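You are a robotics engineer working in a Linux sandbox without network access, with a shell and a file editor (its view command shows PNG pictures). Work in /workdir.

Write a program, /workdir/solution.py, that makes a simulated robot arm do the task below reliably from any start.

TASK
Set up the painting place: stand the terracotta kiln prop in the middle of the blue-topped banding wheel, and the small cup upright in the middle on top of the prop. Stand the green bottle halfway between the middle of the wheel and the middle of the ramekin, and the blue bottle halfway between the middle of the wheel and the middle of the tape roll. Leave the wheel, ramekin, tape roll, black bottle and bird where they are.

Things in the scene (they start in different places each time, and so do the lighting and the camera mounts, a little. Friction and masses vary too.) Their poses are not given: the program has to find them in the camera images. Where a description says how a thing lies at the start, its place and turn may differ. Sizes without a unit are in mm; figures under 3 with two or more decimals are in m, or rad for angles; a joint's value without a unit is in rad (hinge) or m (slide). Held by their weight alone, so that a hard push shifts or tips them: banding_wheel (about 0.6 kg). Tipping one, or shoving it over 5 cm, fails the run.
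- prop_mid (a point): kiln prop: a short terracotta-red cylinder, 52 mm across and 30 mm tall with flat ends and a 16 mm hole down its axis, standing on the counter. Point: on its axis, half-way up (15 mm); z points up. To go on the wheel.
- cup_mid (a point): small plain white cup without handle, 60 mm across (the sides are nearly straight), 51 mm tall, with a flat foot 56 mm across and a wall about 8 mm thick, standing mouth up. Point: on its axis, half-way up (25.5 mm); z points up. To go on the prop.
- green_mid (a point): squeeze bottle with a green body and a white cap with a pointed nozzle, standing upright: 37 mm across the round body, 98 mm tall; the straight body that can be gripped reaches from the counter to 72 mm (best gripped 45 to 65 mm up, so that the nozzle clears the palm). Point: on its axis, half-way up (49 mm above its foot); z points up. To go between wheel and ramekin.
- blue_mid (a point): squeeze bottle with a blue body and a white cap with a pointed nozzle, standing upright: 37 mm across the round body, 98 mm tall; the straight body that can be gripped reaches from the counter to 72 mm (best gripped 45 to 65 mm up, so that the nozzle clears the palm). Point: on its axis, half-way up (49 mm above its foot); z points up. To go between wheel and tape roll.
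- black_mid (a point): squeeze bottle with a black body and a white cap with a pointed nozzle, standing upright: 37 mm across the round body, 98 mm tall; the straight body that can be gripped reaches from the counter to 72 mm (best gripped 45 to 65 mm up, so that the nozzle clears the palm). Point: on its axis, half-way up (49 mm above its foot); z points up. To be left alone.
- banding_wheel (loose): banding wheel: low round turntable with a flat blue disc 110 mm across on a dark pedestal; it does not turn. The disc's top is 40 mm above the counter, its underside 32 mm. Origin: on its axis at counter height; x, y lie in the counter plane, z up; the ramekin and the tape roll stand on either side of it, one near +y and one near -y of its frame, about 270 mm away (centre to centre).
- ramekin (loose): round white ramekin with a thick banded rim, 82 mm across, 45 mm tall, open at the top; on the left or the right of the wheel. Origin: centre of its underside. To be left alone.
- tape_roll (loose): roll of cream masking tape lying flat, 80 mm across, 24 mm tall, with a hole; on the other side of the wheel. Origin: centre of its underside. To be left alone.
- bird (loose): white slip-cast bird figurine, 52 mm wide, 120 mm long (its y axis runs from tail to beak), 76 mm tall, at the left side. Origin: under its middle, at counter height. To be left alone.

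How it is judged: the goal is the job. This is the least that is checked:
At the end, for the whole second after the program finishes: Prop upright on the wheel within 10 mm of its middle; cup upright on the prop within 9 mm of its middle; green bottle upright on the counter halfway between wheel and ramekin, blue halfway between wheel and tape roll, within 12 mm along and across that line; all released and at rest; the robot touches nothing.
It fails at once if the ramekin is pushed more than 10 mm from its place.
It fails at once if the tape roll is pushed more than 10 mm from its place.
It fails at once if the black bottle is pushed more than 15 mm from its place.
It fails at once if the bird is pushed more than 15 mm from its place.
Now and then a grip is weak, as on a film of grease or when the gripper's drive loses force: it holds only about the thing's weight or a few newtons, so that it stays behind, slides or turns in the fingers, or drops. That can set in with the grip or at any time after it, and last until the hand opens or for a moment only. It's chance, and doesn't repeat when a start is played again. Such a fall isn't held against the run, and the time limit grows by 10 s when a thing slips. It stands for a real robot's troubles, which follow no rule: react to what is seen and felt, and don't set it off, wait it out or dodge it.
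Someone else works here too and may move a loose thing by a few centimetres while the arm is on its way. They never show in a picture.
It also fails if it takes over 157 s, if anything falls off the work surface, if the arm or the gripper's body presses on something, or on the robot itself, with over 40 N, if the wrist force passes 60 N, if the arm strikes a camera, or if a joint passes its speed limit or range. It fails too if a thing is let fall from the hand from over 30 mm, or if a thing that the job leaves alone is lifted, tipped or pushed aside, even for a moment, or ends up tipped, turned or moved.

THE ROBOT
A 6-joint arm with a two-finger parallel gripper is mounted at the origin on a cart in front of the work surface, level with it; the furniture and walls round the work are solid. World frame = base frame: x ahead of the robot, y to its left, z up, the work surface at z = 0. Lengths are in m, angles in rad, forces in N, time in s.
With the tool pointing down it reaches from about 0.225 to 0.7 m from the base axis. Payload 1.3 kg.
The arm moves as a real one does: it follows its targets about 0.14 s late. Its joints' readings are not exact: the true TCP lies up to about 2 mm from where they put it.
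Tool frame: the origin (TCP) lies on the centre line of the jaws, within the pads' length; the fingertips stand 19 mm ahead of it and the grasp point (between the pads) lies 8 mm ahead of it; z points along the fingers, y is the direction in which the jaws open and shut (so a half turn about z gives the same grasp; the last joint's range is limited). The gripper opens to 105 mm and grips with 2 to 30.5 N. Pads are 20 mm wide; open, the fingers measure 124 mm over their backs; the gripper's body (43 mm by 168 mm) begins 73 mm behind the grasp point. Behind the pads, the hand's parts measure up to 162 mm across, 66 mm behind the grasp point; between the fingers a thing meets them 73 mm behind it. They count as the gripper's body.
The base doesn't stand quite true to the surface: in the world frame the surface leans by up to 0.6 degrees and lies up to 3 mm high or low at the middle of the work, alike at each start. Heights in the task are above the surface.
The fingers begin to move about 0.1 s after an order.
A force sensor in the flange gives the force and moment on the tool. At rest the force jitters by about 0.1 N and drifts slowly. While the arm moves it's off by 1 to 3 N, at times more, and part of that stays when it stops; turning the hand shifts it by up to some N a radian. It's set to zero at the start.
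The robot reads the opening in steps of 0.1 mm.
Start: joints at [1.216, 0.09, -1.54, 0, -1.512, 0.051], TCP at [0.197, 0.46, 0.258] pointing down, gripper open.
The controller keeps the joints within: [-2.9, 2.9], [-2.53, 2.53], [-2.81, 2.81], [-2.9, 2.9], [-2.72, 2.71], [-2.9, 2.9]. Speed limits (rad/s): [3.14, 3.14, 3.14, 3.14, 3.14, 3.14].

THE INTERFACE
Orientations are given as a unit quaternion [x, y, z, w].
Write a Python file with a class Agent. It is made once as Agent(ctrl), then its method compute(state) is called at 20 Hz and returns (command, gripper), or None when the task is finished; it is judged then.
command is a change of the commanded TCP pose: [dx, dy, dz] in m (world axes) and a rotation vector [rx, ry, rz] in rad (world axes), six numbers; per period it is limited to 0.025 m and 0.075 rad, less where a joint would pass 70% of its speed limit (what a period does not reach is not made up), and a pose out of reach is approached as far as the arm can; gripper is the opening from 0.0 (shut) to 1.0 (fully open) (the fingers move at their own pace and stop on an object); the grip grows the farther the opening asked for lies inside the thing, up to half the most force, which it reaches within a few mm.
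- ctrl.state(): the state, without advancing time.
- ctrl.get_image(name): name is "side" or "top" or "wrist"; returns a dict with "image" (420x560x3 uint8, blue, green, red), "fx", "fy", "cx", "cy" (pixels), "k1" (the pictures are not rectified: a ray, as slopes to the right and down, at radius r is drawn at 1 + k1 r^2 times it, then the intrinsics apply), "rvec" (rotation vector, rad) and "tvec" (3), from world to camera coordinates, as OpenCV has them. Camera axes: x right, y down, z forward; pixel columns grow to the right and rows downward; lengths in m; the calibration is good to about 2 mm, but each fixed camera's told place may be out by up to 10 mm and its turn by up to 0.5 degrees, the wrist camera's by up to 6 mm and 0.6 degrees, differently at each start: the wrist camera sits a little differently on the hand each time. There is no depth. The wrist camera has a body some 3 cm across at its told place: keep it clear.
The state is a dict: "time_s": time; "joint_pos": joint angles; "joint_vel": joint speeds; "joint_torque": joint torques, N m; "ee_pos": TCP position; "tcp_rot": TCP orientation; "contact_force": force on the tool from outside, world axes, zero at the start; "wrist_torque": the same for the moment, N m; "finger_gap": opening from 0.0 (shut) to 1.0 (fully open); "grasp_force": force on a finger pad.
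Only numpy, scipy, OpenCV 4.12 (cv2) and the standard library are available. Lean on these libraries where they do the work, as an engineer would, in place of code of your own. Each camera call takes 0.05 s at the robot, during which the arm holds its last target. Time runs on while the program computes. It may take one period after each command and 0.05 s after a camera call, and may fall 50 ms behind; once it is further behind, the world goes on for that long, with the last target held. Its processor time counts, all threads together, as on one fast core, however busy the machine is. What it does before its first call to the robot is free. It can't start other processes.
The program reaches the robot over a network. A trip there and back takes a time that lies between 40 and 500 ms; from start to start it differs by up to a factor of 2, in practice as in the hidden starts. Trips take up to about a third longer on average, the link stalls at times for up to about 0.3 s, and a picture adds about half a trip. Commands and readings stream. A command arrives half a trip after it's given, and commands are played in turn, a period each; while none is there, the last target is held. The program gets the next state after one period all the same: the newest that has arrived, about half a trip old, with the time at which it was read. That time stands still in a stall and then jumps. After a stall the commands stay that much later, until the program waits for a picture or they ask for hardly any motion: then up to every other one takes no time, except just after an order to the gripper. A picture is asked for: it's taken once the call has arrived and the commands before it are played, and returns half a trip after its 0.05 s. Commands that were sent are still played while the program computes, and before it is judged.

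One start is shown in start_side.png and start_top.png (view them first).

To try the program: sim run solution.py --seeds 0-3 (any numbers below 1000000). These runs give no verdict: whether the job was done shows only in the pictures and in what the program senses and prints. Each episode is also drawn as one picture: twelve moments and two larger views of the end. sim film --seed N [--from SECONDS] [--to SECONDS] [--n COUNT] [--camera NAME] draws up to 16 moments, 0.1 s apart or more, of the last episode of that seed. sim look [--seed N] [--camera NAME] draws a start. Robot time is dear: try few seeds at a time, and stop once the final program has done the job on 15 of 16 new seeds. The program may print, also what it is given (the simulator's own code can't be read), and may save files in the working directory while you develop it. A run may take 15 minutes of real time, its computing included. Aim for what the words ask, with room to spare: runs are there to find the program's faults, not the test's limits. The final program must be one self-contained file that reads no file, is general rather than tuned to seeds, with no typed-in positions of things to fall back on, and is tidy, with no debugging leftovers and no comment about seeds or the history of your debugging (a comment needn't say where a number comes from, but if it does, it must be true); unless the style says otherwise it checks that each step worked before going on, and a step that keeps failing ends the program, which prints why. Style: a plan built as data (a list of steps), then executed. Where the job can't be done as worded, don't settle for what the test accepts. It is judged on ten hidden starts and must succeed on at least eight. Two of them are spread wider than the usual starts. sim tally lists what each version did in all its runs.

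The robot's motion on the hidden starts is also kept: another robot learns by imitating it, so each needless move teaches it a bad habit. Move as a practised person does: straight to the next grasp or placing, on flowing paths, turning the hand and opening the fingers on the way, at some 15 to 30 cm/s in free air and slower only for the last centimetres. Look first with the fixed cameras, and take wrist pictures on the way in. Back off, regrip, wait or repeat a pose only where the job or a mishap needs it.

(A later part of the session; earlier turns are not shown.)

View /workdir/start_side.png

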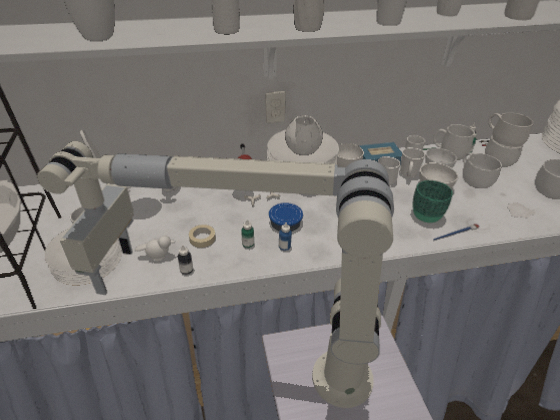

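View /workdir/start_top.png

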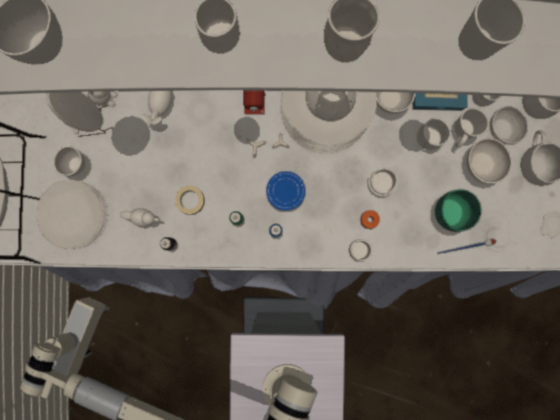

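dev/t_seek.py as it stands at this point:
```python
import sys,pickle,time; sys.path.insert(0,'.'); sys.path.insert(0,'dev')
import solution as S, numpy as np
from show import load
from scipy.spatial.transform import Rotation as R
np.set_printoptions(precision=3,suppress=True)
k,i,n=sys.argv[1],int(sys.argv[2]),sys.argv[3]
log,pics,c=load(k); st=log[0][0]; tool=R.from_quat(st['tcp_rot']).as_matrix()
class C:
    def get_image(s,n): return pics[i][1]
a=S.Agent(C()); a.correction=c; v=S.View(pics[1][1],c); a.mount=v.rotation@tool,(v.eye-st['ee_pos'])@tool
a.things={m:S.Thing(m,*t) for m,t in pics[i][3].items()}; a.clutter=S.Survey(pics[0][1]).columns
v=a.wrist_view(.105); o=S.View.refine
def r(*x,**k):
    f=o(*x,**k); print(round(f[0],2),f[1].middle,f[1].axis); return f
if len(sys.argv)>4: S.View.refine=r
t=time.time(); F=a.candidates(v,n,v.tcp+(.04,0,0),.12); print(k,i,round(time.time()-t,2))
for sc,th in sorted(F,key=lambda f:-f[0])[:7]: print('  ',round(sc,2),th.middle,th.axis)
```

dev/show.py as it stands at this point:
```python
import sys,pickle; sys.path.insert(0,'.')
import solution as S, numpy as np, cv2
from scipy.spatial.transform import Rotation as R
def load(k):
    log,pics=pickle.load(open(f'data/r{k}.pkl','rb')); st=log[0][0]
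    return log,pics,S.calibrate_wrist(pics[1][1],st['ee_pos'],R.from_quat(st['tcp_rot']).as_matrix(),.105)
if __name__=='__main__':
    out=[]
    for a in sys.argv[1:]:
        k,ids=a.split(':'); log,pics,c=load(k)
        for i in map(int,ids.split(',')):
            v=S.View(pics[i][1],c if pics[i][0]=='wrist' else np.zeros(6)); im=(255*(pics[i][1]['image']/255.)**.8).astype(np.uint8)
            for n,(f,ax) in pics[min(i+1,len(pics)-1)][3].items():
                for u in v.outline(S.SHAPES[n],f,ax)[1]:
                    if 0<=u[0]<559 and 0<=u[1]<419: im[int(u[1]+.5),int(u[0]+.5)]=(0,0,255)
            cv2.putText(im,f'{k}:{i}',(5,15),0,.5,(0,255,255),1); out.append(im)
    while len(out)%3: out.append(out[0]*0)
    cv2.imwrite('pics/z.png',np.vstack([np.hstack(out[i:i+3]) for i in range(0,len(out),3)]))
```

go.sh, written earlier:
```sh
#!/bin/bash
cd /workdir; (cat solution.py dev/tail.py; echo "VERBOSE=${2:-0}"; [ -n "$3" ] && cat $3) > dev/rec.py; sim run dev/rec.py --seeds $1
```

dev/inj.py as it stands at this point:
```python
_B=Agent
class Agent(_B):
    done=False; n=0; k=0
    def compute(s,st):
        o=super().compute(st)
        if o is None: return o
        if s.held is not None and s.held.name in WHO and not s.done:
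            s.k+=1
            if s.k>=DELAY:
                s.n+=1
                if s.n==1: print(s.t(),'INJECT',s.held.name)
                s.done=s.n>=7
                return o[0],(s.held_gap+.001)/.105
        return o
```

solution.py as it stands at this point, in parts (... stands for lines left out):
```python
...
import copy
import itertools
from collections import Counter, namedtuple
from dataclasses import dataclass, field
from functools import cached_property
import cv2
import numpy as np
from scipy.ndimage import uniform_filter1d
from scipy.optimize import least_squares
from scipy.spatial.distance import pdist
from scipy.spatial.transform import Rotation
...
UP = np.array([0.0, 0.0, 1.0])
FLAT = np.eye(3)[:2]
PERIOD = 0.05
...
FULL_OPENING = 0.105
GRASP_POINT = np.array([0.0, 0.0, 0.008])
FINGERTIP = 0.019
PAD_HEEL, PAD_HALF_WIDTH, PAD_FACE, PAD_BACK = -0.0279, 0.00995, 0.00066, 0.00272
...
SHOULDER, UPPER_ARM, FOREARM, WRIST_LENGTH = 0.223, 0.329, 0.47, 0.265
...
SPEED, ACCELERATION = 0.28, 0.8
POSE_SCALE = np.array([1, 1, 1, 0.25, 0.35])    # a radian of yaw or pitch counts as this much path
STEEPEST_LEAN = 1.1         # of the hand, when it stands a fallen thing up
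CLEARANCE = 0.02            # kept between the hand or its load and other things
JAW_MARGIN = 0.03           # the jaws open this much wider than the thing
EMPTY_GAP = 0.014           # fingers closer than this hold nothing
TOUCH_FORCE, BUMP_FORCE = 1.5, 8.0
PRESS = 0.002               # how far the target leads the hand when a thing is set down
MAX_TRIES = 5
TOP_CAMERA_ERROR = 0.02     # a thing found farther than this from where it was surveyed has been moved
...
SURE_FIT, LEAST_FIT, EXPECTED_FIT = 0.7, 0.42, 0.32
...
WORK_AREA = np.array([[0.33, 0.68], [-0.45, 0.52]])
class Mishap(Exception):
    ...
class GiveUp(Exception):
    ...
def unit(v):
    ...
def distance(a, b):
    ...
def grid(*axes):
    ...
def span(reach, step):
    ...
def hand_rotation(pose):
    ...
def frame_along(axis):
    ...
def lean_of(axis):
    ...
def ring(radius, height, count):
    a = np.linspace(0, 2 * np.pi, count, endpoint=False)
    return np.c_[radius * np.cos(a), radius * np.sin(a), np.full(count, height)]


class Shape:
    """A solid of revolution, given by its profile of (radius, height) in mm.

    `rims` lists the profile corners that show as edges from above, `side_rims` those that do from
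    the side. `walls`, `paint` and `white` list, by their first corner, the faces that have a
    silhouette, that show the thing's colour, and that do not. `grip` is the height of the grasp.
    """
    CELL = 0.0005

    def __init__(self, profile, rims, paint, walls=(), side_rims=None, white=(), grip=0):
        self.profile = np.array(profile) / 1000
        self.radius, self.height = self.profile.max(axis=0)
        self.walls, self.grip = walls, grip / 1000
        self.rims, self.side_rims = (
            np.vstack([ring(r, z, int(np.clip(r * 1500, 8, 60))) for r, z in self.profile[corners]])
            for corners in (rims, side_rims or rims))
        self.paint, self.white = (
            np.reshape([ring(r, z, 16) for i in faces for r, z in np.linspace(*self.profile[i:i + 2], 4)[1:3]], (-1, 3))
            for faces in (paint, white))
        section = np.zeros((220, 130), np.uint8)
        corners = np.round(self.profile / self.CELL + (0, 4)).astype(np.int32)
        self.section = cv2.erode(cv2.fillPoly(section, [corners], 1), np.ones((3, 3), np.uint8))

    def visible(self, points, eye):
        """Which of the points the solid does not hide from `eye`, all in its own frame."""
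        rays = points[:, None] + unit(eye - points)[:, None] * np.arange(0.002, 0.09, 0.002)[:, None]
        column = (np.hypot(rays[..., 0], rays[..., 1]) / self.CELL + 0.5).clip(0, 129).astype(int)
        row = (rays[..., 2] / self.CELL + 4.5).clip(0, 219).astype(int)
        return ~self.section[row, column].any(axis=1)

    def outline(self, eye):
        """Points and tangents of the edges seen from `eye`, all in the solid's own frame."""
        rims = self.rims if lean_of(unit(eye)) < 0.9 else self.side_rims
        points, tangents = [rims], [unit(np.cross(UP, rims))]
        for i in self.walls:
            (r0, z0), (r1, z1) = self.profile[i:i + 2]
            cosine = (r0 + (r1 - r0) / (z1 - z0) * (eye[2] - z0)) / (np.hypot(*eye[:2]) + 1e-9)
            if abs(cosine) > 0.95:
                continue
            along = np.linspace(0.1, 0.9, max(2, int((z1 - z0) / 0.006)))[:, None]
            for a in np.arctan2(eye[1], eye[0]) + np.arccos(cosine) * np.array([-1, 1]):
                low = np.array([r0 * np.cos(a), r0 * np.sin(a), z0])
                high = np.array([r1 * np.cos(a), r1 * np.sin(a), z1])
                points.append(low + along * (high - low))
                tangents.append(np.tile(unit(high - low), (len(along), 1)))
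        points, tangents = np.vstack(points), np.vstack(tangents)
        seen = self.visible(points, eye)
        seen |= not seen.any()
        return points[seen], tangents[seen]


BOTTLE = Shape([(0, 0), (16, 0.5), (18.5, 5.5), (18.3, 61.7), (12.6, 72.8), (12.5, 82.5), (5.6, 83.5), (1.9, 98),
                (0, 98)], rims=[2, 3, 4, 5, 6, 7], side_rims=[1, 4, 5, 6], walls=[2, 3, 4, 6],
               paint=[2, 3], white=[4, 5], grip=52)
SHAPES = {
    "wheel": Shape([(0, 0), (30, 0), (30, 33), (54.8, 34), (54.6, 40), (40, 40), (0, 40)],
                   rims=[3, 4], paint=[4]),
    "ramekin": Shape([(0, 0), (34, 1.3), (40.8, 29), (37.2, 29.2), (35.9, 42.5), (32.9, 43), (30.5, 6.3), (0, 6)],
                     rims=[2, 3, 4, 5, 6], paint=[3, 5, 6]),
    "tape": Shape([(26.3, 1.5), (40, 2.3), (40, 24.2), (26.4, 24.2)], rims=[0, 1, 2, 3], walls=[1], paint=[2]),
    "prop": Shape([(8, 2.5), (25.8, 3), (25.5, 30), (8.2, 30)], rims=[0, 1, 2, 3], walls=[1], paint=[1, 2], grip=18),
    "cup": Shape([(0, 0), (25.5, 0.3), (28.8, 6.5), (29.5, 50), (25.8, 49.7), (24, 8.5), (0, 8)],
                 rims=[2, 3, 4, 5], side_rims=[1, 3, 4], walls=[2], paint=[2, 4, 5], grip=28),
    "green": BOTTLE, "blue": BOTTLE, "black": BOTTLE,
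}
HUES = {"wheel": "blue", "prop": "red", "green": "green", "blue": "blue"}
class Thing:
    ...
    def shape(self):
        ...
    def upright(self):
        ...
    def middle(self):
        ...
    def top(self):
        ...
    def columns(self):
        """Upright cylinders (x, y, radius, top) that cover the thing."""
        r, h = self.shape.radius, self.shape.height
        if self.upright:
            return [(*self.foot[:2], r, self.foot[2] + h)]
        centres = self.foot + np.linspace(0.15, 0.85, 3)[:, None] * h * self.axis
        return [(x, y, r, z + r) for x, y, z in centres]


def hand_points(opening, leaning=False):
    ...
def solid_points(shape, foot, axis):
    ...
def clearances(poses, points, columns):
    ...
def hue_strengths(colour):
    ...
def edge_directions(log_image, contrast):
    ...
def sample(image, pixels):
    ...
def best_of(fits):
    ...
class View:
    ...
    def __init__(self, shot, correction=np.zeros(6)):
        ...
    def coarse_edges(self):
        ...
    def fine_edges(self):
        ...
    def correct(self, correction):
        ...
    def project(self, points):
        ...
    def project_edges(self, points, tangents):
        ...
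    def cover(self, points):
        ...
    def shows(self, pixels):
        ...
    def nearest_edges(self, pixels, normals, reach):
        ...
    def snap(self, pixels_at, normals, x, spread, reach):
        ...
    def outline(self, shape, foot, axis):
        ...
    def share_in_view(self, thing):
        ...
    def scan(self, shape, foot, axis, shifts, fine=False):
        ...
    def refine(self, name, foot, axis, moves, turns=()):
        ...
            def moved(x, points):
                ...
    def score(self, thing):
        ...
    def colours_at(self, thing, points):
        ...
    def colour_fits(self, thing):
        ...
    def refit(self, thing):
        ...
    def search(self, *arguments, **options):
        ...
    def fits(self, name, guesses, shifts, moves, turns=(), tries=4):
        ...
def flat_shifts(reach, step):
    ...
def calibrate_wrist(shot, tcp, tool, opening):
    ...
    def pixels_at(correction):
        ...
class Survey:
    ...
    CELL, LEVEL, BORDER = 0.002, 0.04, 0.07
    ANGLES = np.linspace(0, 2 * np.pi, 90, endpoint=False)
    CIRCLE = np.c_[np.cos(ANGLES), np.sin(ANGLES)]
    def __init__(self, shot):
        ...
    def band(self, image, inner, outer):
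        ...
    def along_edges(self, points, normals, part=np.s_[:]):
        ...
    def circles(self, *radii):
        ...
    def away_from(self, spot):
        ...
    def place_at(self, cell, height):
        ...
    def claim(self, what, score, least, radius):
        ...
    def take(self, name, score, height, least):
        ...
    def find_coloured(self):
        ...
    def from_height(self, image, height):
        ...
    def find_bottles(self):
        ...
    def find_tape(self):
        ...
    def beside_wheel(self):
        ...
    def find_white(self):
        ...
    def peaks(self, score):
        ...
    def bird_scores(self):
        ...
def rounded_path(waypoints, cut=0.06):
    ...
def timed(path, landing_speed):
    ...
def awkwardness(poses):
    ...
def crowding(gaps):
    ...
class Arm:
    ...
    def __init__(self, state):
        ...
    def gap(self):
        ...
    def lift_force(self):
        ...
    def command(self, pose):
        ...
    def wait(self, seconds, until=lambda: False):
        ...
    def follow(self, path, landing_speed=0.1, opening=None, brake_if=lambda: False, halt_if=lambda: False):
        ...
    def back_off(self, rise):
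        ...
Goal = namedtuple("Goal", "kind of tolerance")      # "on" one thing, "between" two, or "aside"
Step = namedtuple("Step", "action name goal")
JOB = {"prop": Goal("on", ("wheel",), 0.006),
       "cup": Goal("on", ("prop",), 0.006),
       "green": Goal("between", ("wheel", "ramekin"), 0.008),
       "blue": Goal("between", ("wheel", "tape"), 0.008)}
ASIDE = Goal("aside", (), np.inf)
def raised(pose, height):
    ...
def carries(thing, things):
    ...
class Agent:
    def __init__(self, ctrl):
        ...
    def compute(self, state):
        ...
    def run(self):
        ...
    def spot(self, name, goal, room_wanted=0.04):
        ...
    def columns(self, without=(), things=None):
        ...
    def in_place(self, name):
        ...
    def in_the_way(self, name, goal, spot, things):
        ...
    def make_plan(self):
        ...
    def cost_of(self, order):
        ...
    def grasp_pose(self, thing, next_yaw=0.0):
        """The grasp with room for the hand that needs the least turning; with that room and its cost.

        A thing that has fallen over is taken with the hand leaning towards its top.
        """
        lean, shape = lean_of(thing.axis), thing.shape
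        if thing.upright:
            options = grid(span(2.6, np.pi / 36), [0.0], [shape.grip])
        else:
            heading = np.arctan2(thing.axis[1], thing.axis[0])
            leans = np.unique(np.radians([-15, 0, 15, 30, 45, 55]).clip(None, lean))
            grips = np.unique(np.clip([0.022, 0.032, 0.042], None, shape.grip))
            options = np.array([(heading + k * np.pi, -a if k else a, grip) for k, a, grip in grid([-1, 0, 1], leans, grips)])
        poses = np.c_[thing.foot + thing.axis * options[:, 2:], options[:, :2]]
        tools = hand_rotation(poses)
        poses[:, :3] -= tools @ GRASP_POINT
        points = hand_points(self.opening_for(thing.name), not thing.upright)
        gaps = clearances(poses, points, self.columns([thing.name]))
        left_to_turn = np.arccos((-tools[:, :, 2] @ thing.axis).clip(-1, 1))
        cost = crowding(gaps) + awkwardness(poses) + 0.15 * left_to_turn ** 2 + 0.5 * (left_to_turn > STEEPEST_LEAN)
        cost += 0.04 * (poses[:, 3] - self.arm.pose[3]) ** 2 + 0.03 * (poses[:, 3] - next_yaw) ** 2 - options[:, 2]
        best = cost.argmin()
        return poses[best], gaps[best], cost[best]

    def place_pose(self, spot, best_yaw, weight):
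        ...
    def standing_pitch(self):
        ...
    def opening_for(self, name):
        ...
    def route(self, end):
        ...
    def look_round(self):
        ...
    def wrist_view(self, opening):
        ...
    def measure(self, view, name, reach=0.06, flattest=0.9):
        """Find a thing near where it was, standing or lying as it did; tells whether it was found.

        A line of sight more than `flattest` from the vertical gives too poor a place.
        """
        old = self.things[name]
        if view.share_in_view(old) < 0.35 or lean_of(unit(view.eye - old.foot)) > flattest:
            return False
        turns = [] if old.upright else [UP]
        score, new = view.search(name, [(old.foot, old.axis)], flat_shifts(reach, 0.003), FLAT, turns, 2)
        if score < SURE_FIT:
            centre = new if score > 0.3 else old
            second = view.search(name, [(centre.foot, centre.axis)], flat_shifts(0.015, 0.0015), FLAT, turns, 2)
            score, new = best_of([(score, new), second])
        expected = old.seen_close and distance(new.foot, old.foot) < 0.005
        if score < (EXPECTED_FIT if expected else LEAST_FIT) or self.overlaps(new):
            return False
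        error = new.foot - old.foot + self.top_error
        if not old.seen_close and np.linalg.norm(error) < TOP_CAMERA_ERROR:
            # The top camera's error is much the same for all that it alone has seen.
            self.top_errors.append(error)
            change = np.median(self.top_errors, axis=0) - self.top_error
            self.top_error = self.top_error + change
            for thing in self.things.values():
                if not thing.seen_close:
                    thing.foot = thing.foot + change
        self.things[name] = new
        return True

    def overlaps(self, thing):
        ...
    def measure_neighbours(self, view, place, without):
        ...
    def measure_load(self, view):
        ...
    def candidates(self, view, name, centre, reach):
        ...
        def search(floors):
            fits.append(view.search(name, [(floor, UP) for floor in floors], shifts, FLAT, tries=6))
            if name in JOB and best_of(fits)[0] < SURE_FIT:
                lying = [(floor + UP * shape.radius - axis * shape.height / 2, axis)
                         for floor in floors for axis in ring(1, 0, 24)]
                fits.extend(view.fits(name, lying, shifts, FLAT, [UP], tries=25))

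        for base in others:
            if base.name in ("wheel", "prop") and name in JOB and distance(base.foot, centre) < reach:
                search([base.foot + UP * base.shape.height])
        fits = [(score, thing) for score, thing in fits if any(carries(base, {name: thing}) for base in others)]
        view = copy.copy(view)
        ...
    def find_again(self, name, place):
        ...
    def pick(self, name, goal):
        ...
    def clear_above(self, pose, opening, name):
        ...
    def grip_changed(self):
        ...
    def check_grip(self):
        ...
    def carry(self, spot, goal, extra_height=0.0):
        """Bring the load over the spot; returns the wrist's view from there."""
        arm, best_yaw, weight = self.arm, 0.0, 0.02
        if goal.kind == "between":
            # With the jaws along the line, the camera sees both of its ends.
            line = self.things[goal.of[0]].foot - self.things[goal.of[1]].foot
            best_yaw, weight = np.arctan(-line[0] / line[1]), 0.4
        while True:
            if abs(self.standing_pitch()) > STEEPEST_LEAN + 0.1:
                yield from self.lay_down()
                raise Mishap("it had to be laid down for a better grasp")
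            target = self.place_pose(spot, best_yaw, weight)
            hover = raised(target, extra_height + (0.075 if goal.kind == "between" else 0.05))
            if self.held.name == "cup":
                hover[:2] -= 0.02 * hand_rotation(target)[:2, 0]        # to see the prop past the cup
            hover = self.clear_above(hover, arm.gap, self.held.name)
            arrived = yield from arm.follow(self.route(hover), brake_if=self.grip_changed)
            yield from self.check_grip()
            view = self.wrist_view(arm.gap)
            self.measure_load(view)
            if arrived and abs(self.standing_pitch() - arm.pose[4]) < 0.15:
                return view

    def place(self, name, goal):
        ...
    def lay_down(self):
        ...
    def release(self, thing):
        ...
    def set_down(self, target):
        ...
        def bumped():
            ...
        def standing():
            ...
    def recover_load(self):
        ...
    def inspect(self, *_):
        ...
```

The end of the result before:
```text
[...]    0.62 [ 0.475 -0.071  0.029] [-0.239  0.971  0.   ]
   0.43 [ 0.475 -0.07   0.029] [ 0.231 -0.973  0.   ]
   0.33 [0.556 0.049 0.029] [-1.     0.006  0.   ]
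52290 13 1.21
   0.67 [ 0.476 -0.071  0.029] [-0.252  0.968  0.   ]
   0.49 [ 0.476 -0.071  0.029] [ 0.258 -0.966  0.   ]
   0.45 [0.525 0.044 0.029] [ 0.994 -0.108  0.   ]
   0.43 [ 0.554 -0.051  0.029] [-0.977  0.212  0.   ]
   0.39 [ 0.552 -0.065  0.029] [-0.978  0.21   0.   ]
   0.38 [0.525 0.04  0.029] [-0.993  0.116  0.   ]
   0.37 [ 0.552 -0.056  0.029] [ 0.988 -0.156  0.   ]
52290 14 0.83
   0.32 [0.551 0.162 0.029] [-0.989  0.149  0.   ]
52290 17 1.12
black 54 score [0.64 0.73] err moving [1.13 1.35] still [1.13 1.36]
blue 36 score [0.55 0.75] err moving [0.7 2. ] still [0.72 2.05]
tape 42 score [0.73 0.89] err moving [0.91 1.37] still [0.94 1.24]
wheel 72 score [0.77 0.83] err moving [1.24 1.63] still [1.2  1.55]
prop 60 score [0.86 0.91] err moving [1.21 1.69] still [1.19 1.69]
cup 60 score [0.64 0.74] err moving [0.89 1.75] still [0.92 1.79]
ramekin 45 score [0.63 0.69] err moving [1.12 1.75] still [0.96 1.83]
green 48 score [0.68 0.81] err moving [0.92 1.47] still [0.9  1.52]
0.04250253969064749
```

```bash
cd /workdir; cat >> dev/t_seek.py <<'E'
import cv2
out=[]
for sc,th in sorted(F,key=lambda f:-f[0])[:4]:
    im=cv2.resize((255*(pics[i][1]['image']/255.)**.7).astype(np.uint8),None,fx=3,fy=3,interpolation=cv2.INTER_CUBIC)
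    for u in v.outline(th.shape,th.foot,th.axis)[1]: cv2.circle(im,(int(u[0]*3+1),int(u[1]*3+1)),1,(0,0,255),-1)
    c=(v.project(th.middle)*3).astype(int); out.append(cv2.getRectSubPix(im,(420,420),(float(c[0]),float(c[1]))))
if out: cv2.imwrite('pics/z.png',np.hstack(out))
E
python3 dev/t_seek.py 48861 3 blue
```

View /workdir/pics/z.png

```text
48861 3 0.55
   0.49 [0.423 0.239 0.018] [0.694 0.72  0.   ]
   0.34 [0.42  0.241 0.018] [0.611 0.791 0.   ]
   0.34 [0.405 0.221 0.018] [-0.851 -0.525  0.   ]
   0.34 [0.405 0.22  0.018] [-0.598 -0.802  0.   ]
```

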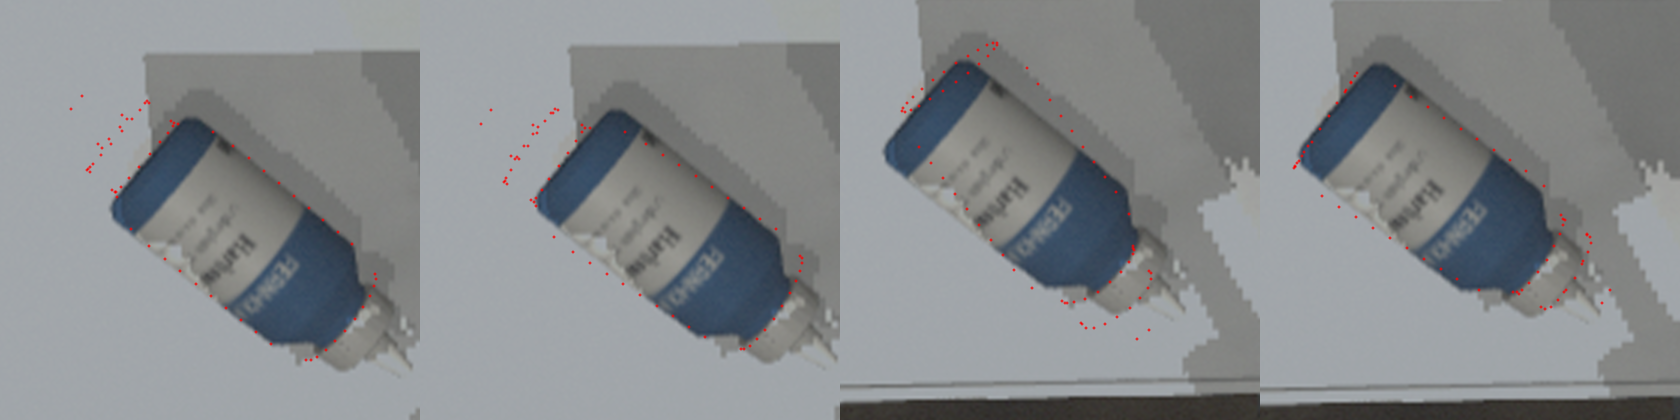

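```bash
cd /workdir; python3 - <<'E'
s=open('solution.py').read()
def rep(a,b):
    global s
    assert s.count(a)==1,a
    s=s.replace(a,b)
rep("for axis in ring(1, 0, 24)]","for axis in ring(1, 0, 24 if name == \"cup\" else 60)]")
rep("[UP], tries=25))\n","""[UP], tries=25))
                # It may also lie propped against something.
                thing = best_of(fits)[1]
                if not thing.upright:
                    score, thing = view.refine(name, thing.foot, thing.axis, np.eye(3), [UP, np.cross(UP, thing.axis)])
                    fits.append((score - 0.15, thing))
""")
open('solution.py','w').write(s)
E
python3 dev/t_seek.py 48861 3 blue; sed -i 's/held_gap+.001/held_gap+.0025/' dev/inj.py dev/i?.py; dev/go.sh 8-11 0 dev/i2.py | sed 's/(forces smoothed.*limit)//'
```

```text
48861 3 0.52
   0.63 [0.404 0.222 0.018] [-0.657 -0.754  0.   ]
   0.54 [0.406 0.22  0.018] [-0.656 -0.754  0.   ]
   0.5 [0.423 0.239 0.018] [0.694 0.72  0.   ]
   0.44 [0.423 0.239 0.018] [0.697 0.717 0.   ]
   0.4 [0.405 0.221 0.018] [-0.759 -0.651  0.   ]
   0.4 [0.408 0.224 0.018] [-0.657 -0.754  0.   ]
   0.34 [0.422 0.24  0.018] [0.644 0.765 0.   ]
seed 8: ran (53.81 s, 7.68 s of it while the program computed)
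  peaks : {'wrist_N': 5.46, 'joint_speed': 0.31}; upsets: ['kiln_prop was moved 16 mm at 9.9 s']
  printed:
      8.4    see blue True 0.46 [0.9 2.9 0. ] pic 4
     10.5    see prop True 0.87 [ 9.  12.4  0. ] pic 5
     27.6 INJECT cup
     27.9    load [0. 0. 0.] [0. 0. 0.] True pic 12
    Stopped: the cup cannot be found.
    log 75591 cpu [0.76, 0.25, 0.22, 0.31, 1.94, 0.77, 2.29, 0.77, 1.22, 1.22, 2.24, 1.15, 1.51, 1.3]
    final {'prop': [4.1, 1.4, 0.0], 'cup': [-116.5, 25.3, -70.0], 'green': [2.0, -2.0, 0.0], 'blue': [0.8, -0.1, 0.0]}
seed 9: ran (63.38 s, 10.81 s of it while the program computed)
  peaks : {'wrist_N': 4.75, 'joint_speed': 0.29}; upsets: ['kiln_prop was moved 22 mm at 6.5 s']
  printed:
     10.2    see prop True 0.91 [-20.7 -12.3   0. ] pic 5
     26.0 INJECT cup
     26.6    load [0. 0. 0.] [0. 0. 0.] True pic 12
     27.2  38.0    found cup [421.   37.5   0. ] [  0.   0. 100.] pic 17
    place cup: it slipped from the fingers
     39.8    see cup False 0.31 [0. 0. 0.] pic 18
     39.8  42.5    found cup [415.4  36.3   0. ] [  0.   0. 100.] pic 20
    pick cup: it was not where it had been seen
     44.4    see cup False 0.36 [0. 0. 0.] pic 21
     44.4  47.0    found cup [415.9  36.2   0. ] [  0.   0. 100.] pic 23
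    pick cup: it was not where it had been seen
     48.8    see cup False 0.37 [0. 0. 0.] pic 24
     48.8  51.4    found cup [415.8  36.1   0. ] [  0.   0. 100.] pic 26
    pick cup: it was not where it had been seen
     53.5    see cup False 0.35 [0. 0. 0.] pic 27
     53.5  56.3    found cup [415.8  36.2   0. ] [  0.   0. 100.] pic 29
    pick cup: it was not where it had been seen
     58.0    see cup False 0.34 [0. 0. 0.] pic 30
     58.0  60.9    found cup [415.8  36.1   0. ] [  0.   0. 100.] pic 32
    pick cup: it was not where it had been seen
    Stopped: pick cup keeps failing: it was not where it had been seen.
    log 7631 cpu [0.76, 0.21, 0.24, 1.85, 2.61, 1.57, 1.74, 0.85, 0.85, 1.04, 1.0, 1.04, 0.66, 1.14, 1.01, 0.82, 1.02, 1.33]
    final {'prop': [2.8, -0.7, 0.0], 'cup': [-180.0, 39.2, -70.0], 'green': [2.2, -1.6, 0.0], 'blue': [0.8, -1.4, 0.0]}
seed 10: ran (35.49 s, 1.04 s of it while the program computed)
  peaks : {'wrist_N': 4.43, 'joint_speed': 0.3}
  printed:
     18.3    see ramekin True 0.69 [  1.3 -15.1   0. ] pic 9
     21.9    see cup True 0.79 [ 0.2 -5.7  0. ] pic 11
     24.5 INJECT cup
     25.3  26.1    found cup [ 458.5 -163.3    0. ] [  0.   0. 100.] pic 12
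    place cup: it slipped from the fingers
    The painting place is set up.
    log 52290 cpu [0.67, 0.24, 0.21, 1.07, 0.22]
    final {'prop': [1.0, 0.2, 0.0], 'cup': [1.8, -0.0, 0.0], 'green': [0.3, -0.1, 0.0], 'blue': [1.9, -1.3, 0.0]}
seed 11: ran (59.67 s, 12.12 s of it while the program computed)
  peaks : {'wrist_N': 6.5, 'joint_speed': 0.3}
  printed:
     13.6    see cup True 0.53 [-0.9  1.5  0. ] pic 6
     19.1 INJECT cup
     19.4    load [0. 0. 0.] [0. 0. 0.] True pic 9
     20.2  25.3    found cup [407.  112.7   0. ] [  0.   0. 100.] pic 12
    place cup: it slipped from the fingers
     27.8    see cup True 0.37 [-0.7  0.6  0. ] pic 13
     30.7    load [0. 0. 0.] [0. 0. 0.] True pic 14
     32.5    see cup False 0.27 [0. 0. 0.] pic 15
    Stopped: the cup cannot be found.
    log 56185 cpu [0.57, 2.08, 1.47, 2.36, 0.21, 1.84, 2.24, 3.08, 1.93, 2.59, 0.96, 1.01, 0.82, 1.53, 0.63]
    final {'prop': [2.8, -2.9, 0.0], 'cup': [0.0, 0.0, 0.0], 'green': [-175.8, -367.3, 0.0], 'blue': [0.9, -2.4, 0.0]}
seed 8 drawn, picture: /workdir/pics/film_42_8.png
seed 9 drawn, picture: /workdir/pics/film_42_9.png
seed 10 drawn, picture: /workdir/pics/film_42_10.png
seed 11 drawn, picture: /workdir/pics/film_42_11.png
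4 run
```

```bash
cd /workdir; python3 dev/show.py 75591:12,13,14,15 7631:13,17,18 56185:10,12,13,14,15
```

View /workdir/pics/z.png

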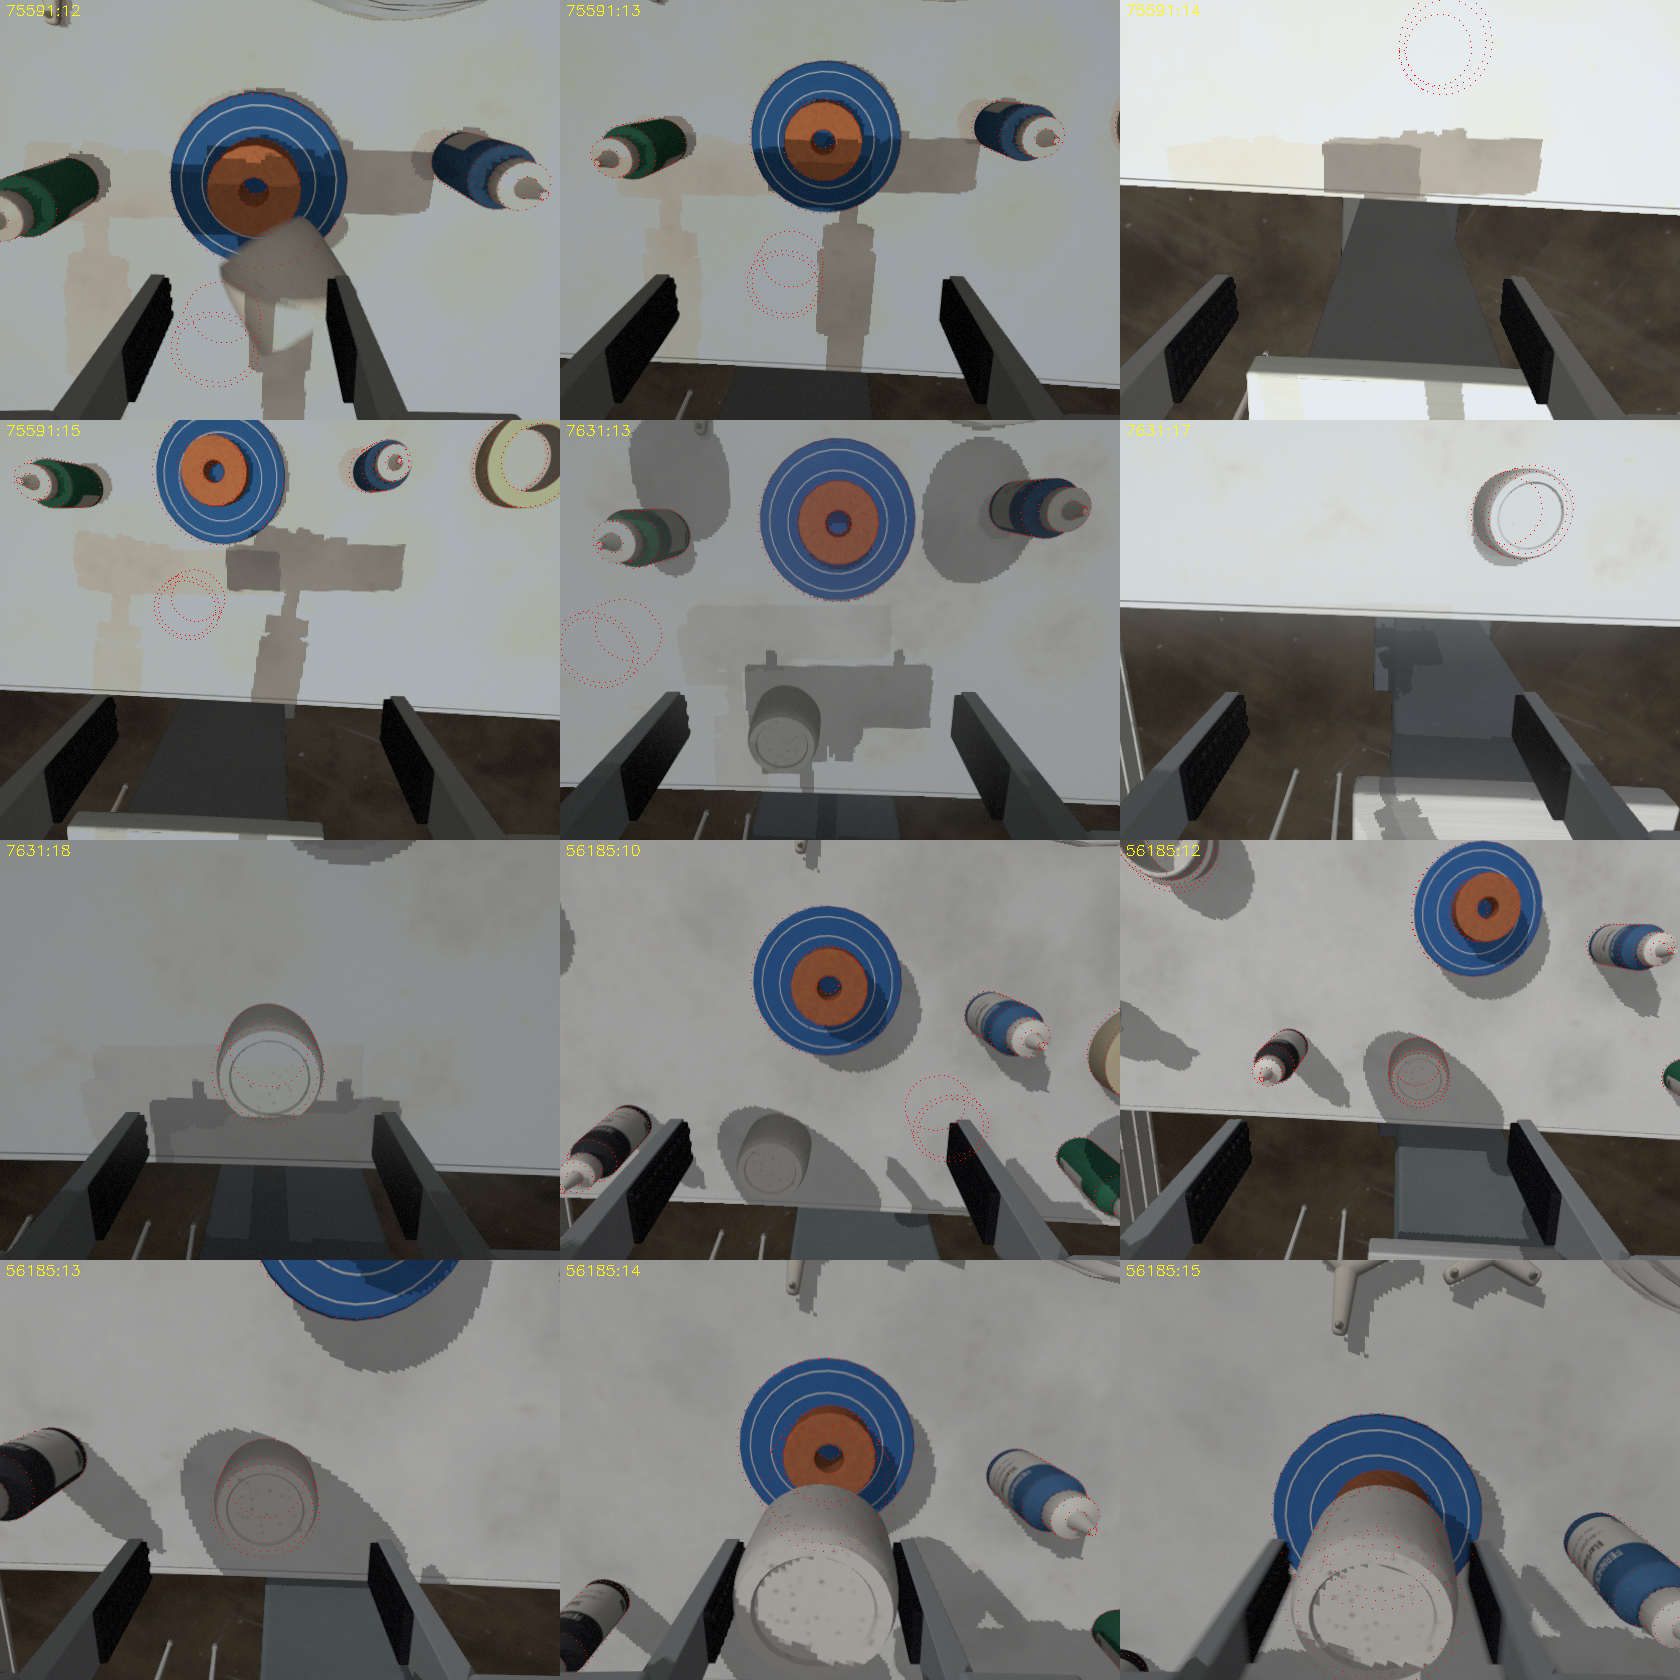

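```bash
cd /workdir; python3 - <<'E'
s=open('solution.py').read()
def rep(a,b):
    global s
    assert s.count(a)==1,a
    s=s.replace(a,b)
def between(a,b,new):
    global s
    i=s.index(a); j=s.index(b,i); s=s[:i]+new+s[j:]
between("    `rims` lists","        self.paint, self.white",'''    `rims` lists the profile corners that show as edges from above, and `side_rims` and `foot_rims`
    those that do from the side and from below, where that differs. `walls`, `paint` and `white`
    list, by their first corner, the faces that have a silhouette, that show the thing's colour,
    and that do not. `grip` is the height of the grasp.
    """
    CELL = 0.0005

    def __init__(self, profile, rims, paint, walls=(), side_rims=None, foot_rims=None, white=(), grip=0):
        self.profile = np.array(profile) / 1000
        self.radius, self.height = self.profile.max(axis=0)
        self.walls, self.grip = walls, grip / 1000
        self.rims = [np.vstack([ring(r, z, int(np.clip(r * 1500, 8, 60))) for r, z in self.profile[corners]])
                     for corners in (rims, side_rims or rims, foot_rims or side_rims or rims)]
''')
rep("        rims = self.rims if lean_of(unit(eye)) < 0.9 else self.side_rims\n","        rims = self.rims[np.digitize(lean_of(unit(eye)), [0.9, 2.3])]\n")
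rep("[(0, 0), (25.5, 0.3), (28.8, 6.5), (29.5, 50), (25.8, 49.7), (24, 8.5), (0, 8)]","[(0, 0), (21.5, 0), (25.5, 0.3), (28.8, 6.5), (29.5, 50), (25.8, 49.7), (24, 8.5), (0, 8)]")
rep("rims=[2, 3, 4, 5], side_rims=[1, 3, 4], walls=[2], paint=[2, 4, 5], grip=28","rims=[3, 4, 5, 6], side_rims=[2, 4, 5], foot_rims=[1, 3, 4], walls=[3], paint=[0, 3, 5, 6],\n                 grip=28")
rep('''            fits.append(view.search(name, [(floor, UP) for floor in floors], shifts, FLAT, tries=6))
''','''            fits.append(view.search(name, [(floor, UP) for floor in floors], shifts, FLAT, tries=6))
            if name == "cup":
                upturned = [(floor + UP * shape.height, -UP) for floor in floors]
                fits.append(view.search(name, upturned, shifts, FLAT, tries=6))
''')
rep('''        else:
            heading = np.arctan2(thing''','''        elif lean > 2.7:
            options = grid(span(2.6, np.pi / 12), [-np.pi / 4, np.pi / 4], [shape.height / 2])
        else:
            heading = np.arctan2(thing''')
rep('''        if self.upright:
            return [(*self.foot[:2], r, self.foot[2] + h)]''','''        if abs(self.axis[2]) > 0.99:
            return [(*self.middle[:2], r, self.middle[2] + h / 2)]''')
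rep('''            hover = raised(target, extra_height + (0.075 if goal.kind == "between" else 0.05))
            if self.held.name == "cup":
                hover[:2] -= 0.02 * hand_rotation(target)[:2, 0]        # to see the prop past the cup
''','''            hover = raised(target, extra_height + (0.075 if goal.kind == "between" else 0.05))
            if self.held.name == "cup":
                hover[:2] -= 0.008 * hand_rotation(target)[:2, 0]       # to see the prop past the cup
''')
rep("view.share_in_view(old) < 0.35 or","view.share_in_view(old) < (0.25 if name in HUES else 0.35) or")
open('solution.py','w').write(s)
E
export OMP_NUM_THREADS=1; python3 dev/t_seek.py 7631 13 cup;python3 dev/t_seek.py 7631 17 cup; python3 dev/t_seek.py 56185 10 cup; python3 dev/t_seek.py 56185 12 cup; python3 dev/t_seek.py 52290 12 cup;
```

```text
7631 13 2.15
   0.35 [ 0.683 -0.11   0.029] [0.953 0.302 0.   ]
7631 17 0.21
   0.73 [0.419 0.035 0.025] [ 0.  0. -1.]
   0.39 [0.42  0.039 0.025] [0. 0. 1.]
56185 10 2.21
   0.5 [0.525 0.046 0.029] [-0.966 -0.259  0.   ]
   0.5 [0.525 0.049 0.029] [-0.998 -0.057  0.   ]
   0.41 [0.525 0.055 0.029] [-0.97   0.244  0.   ]
   0.34 [0.528 0.046 0.034] [-0.969 -0.239 -0.065]
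56185 12 2.53
   0.69 [0.405 0.111 0.025] [ 0.  0. -1.]
   0.6 [0.407 0.113 0.025] [0. 0. 1.]
   0.58 [0.404 0.111 0.021] [ 0.  0. -1.]
   0.44 [0.545 0.041 0.029] [ 0.438 -0.899  0.   ]
   0.43 [0.547 0.044 0.029] [ 0.643 -0.766  0.   ]
   0.43 [0.539 0.039 0.029] [ 0.233 -0.972  0.   ]
   0.37 [0.406 0.105 0.029] [ 0.883 -0.469  0.   ]
52290 12 1.25
   0.71 [ 0.459 -0.163  0.025] [0. 0. 1.]
   0.45 [ 0.455 -0.165  0.025] [ 0.  0. -1.]
```

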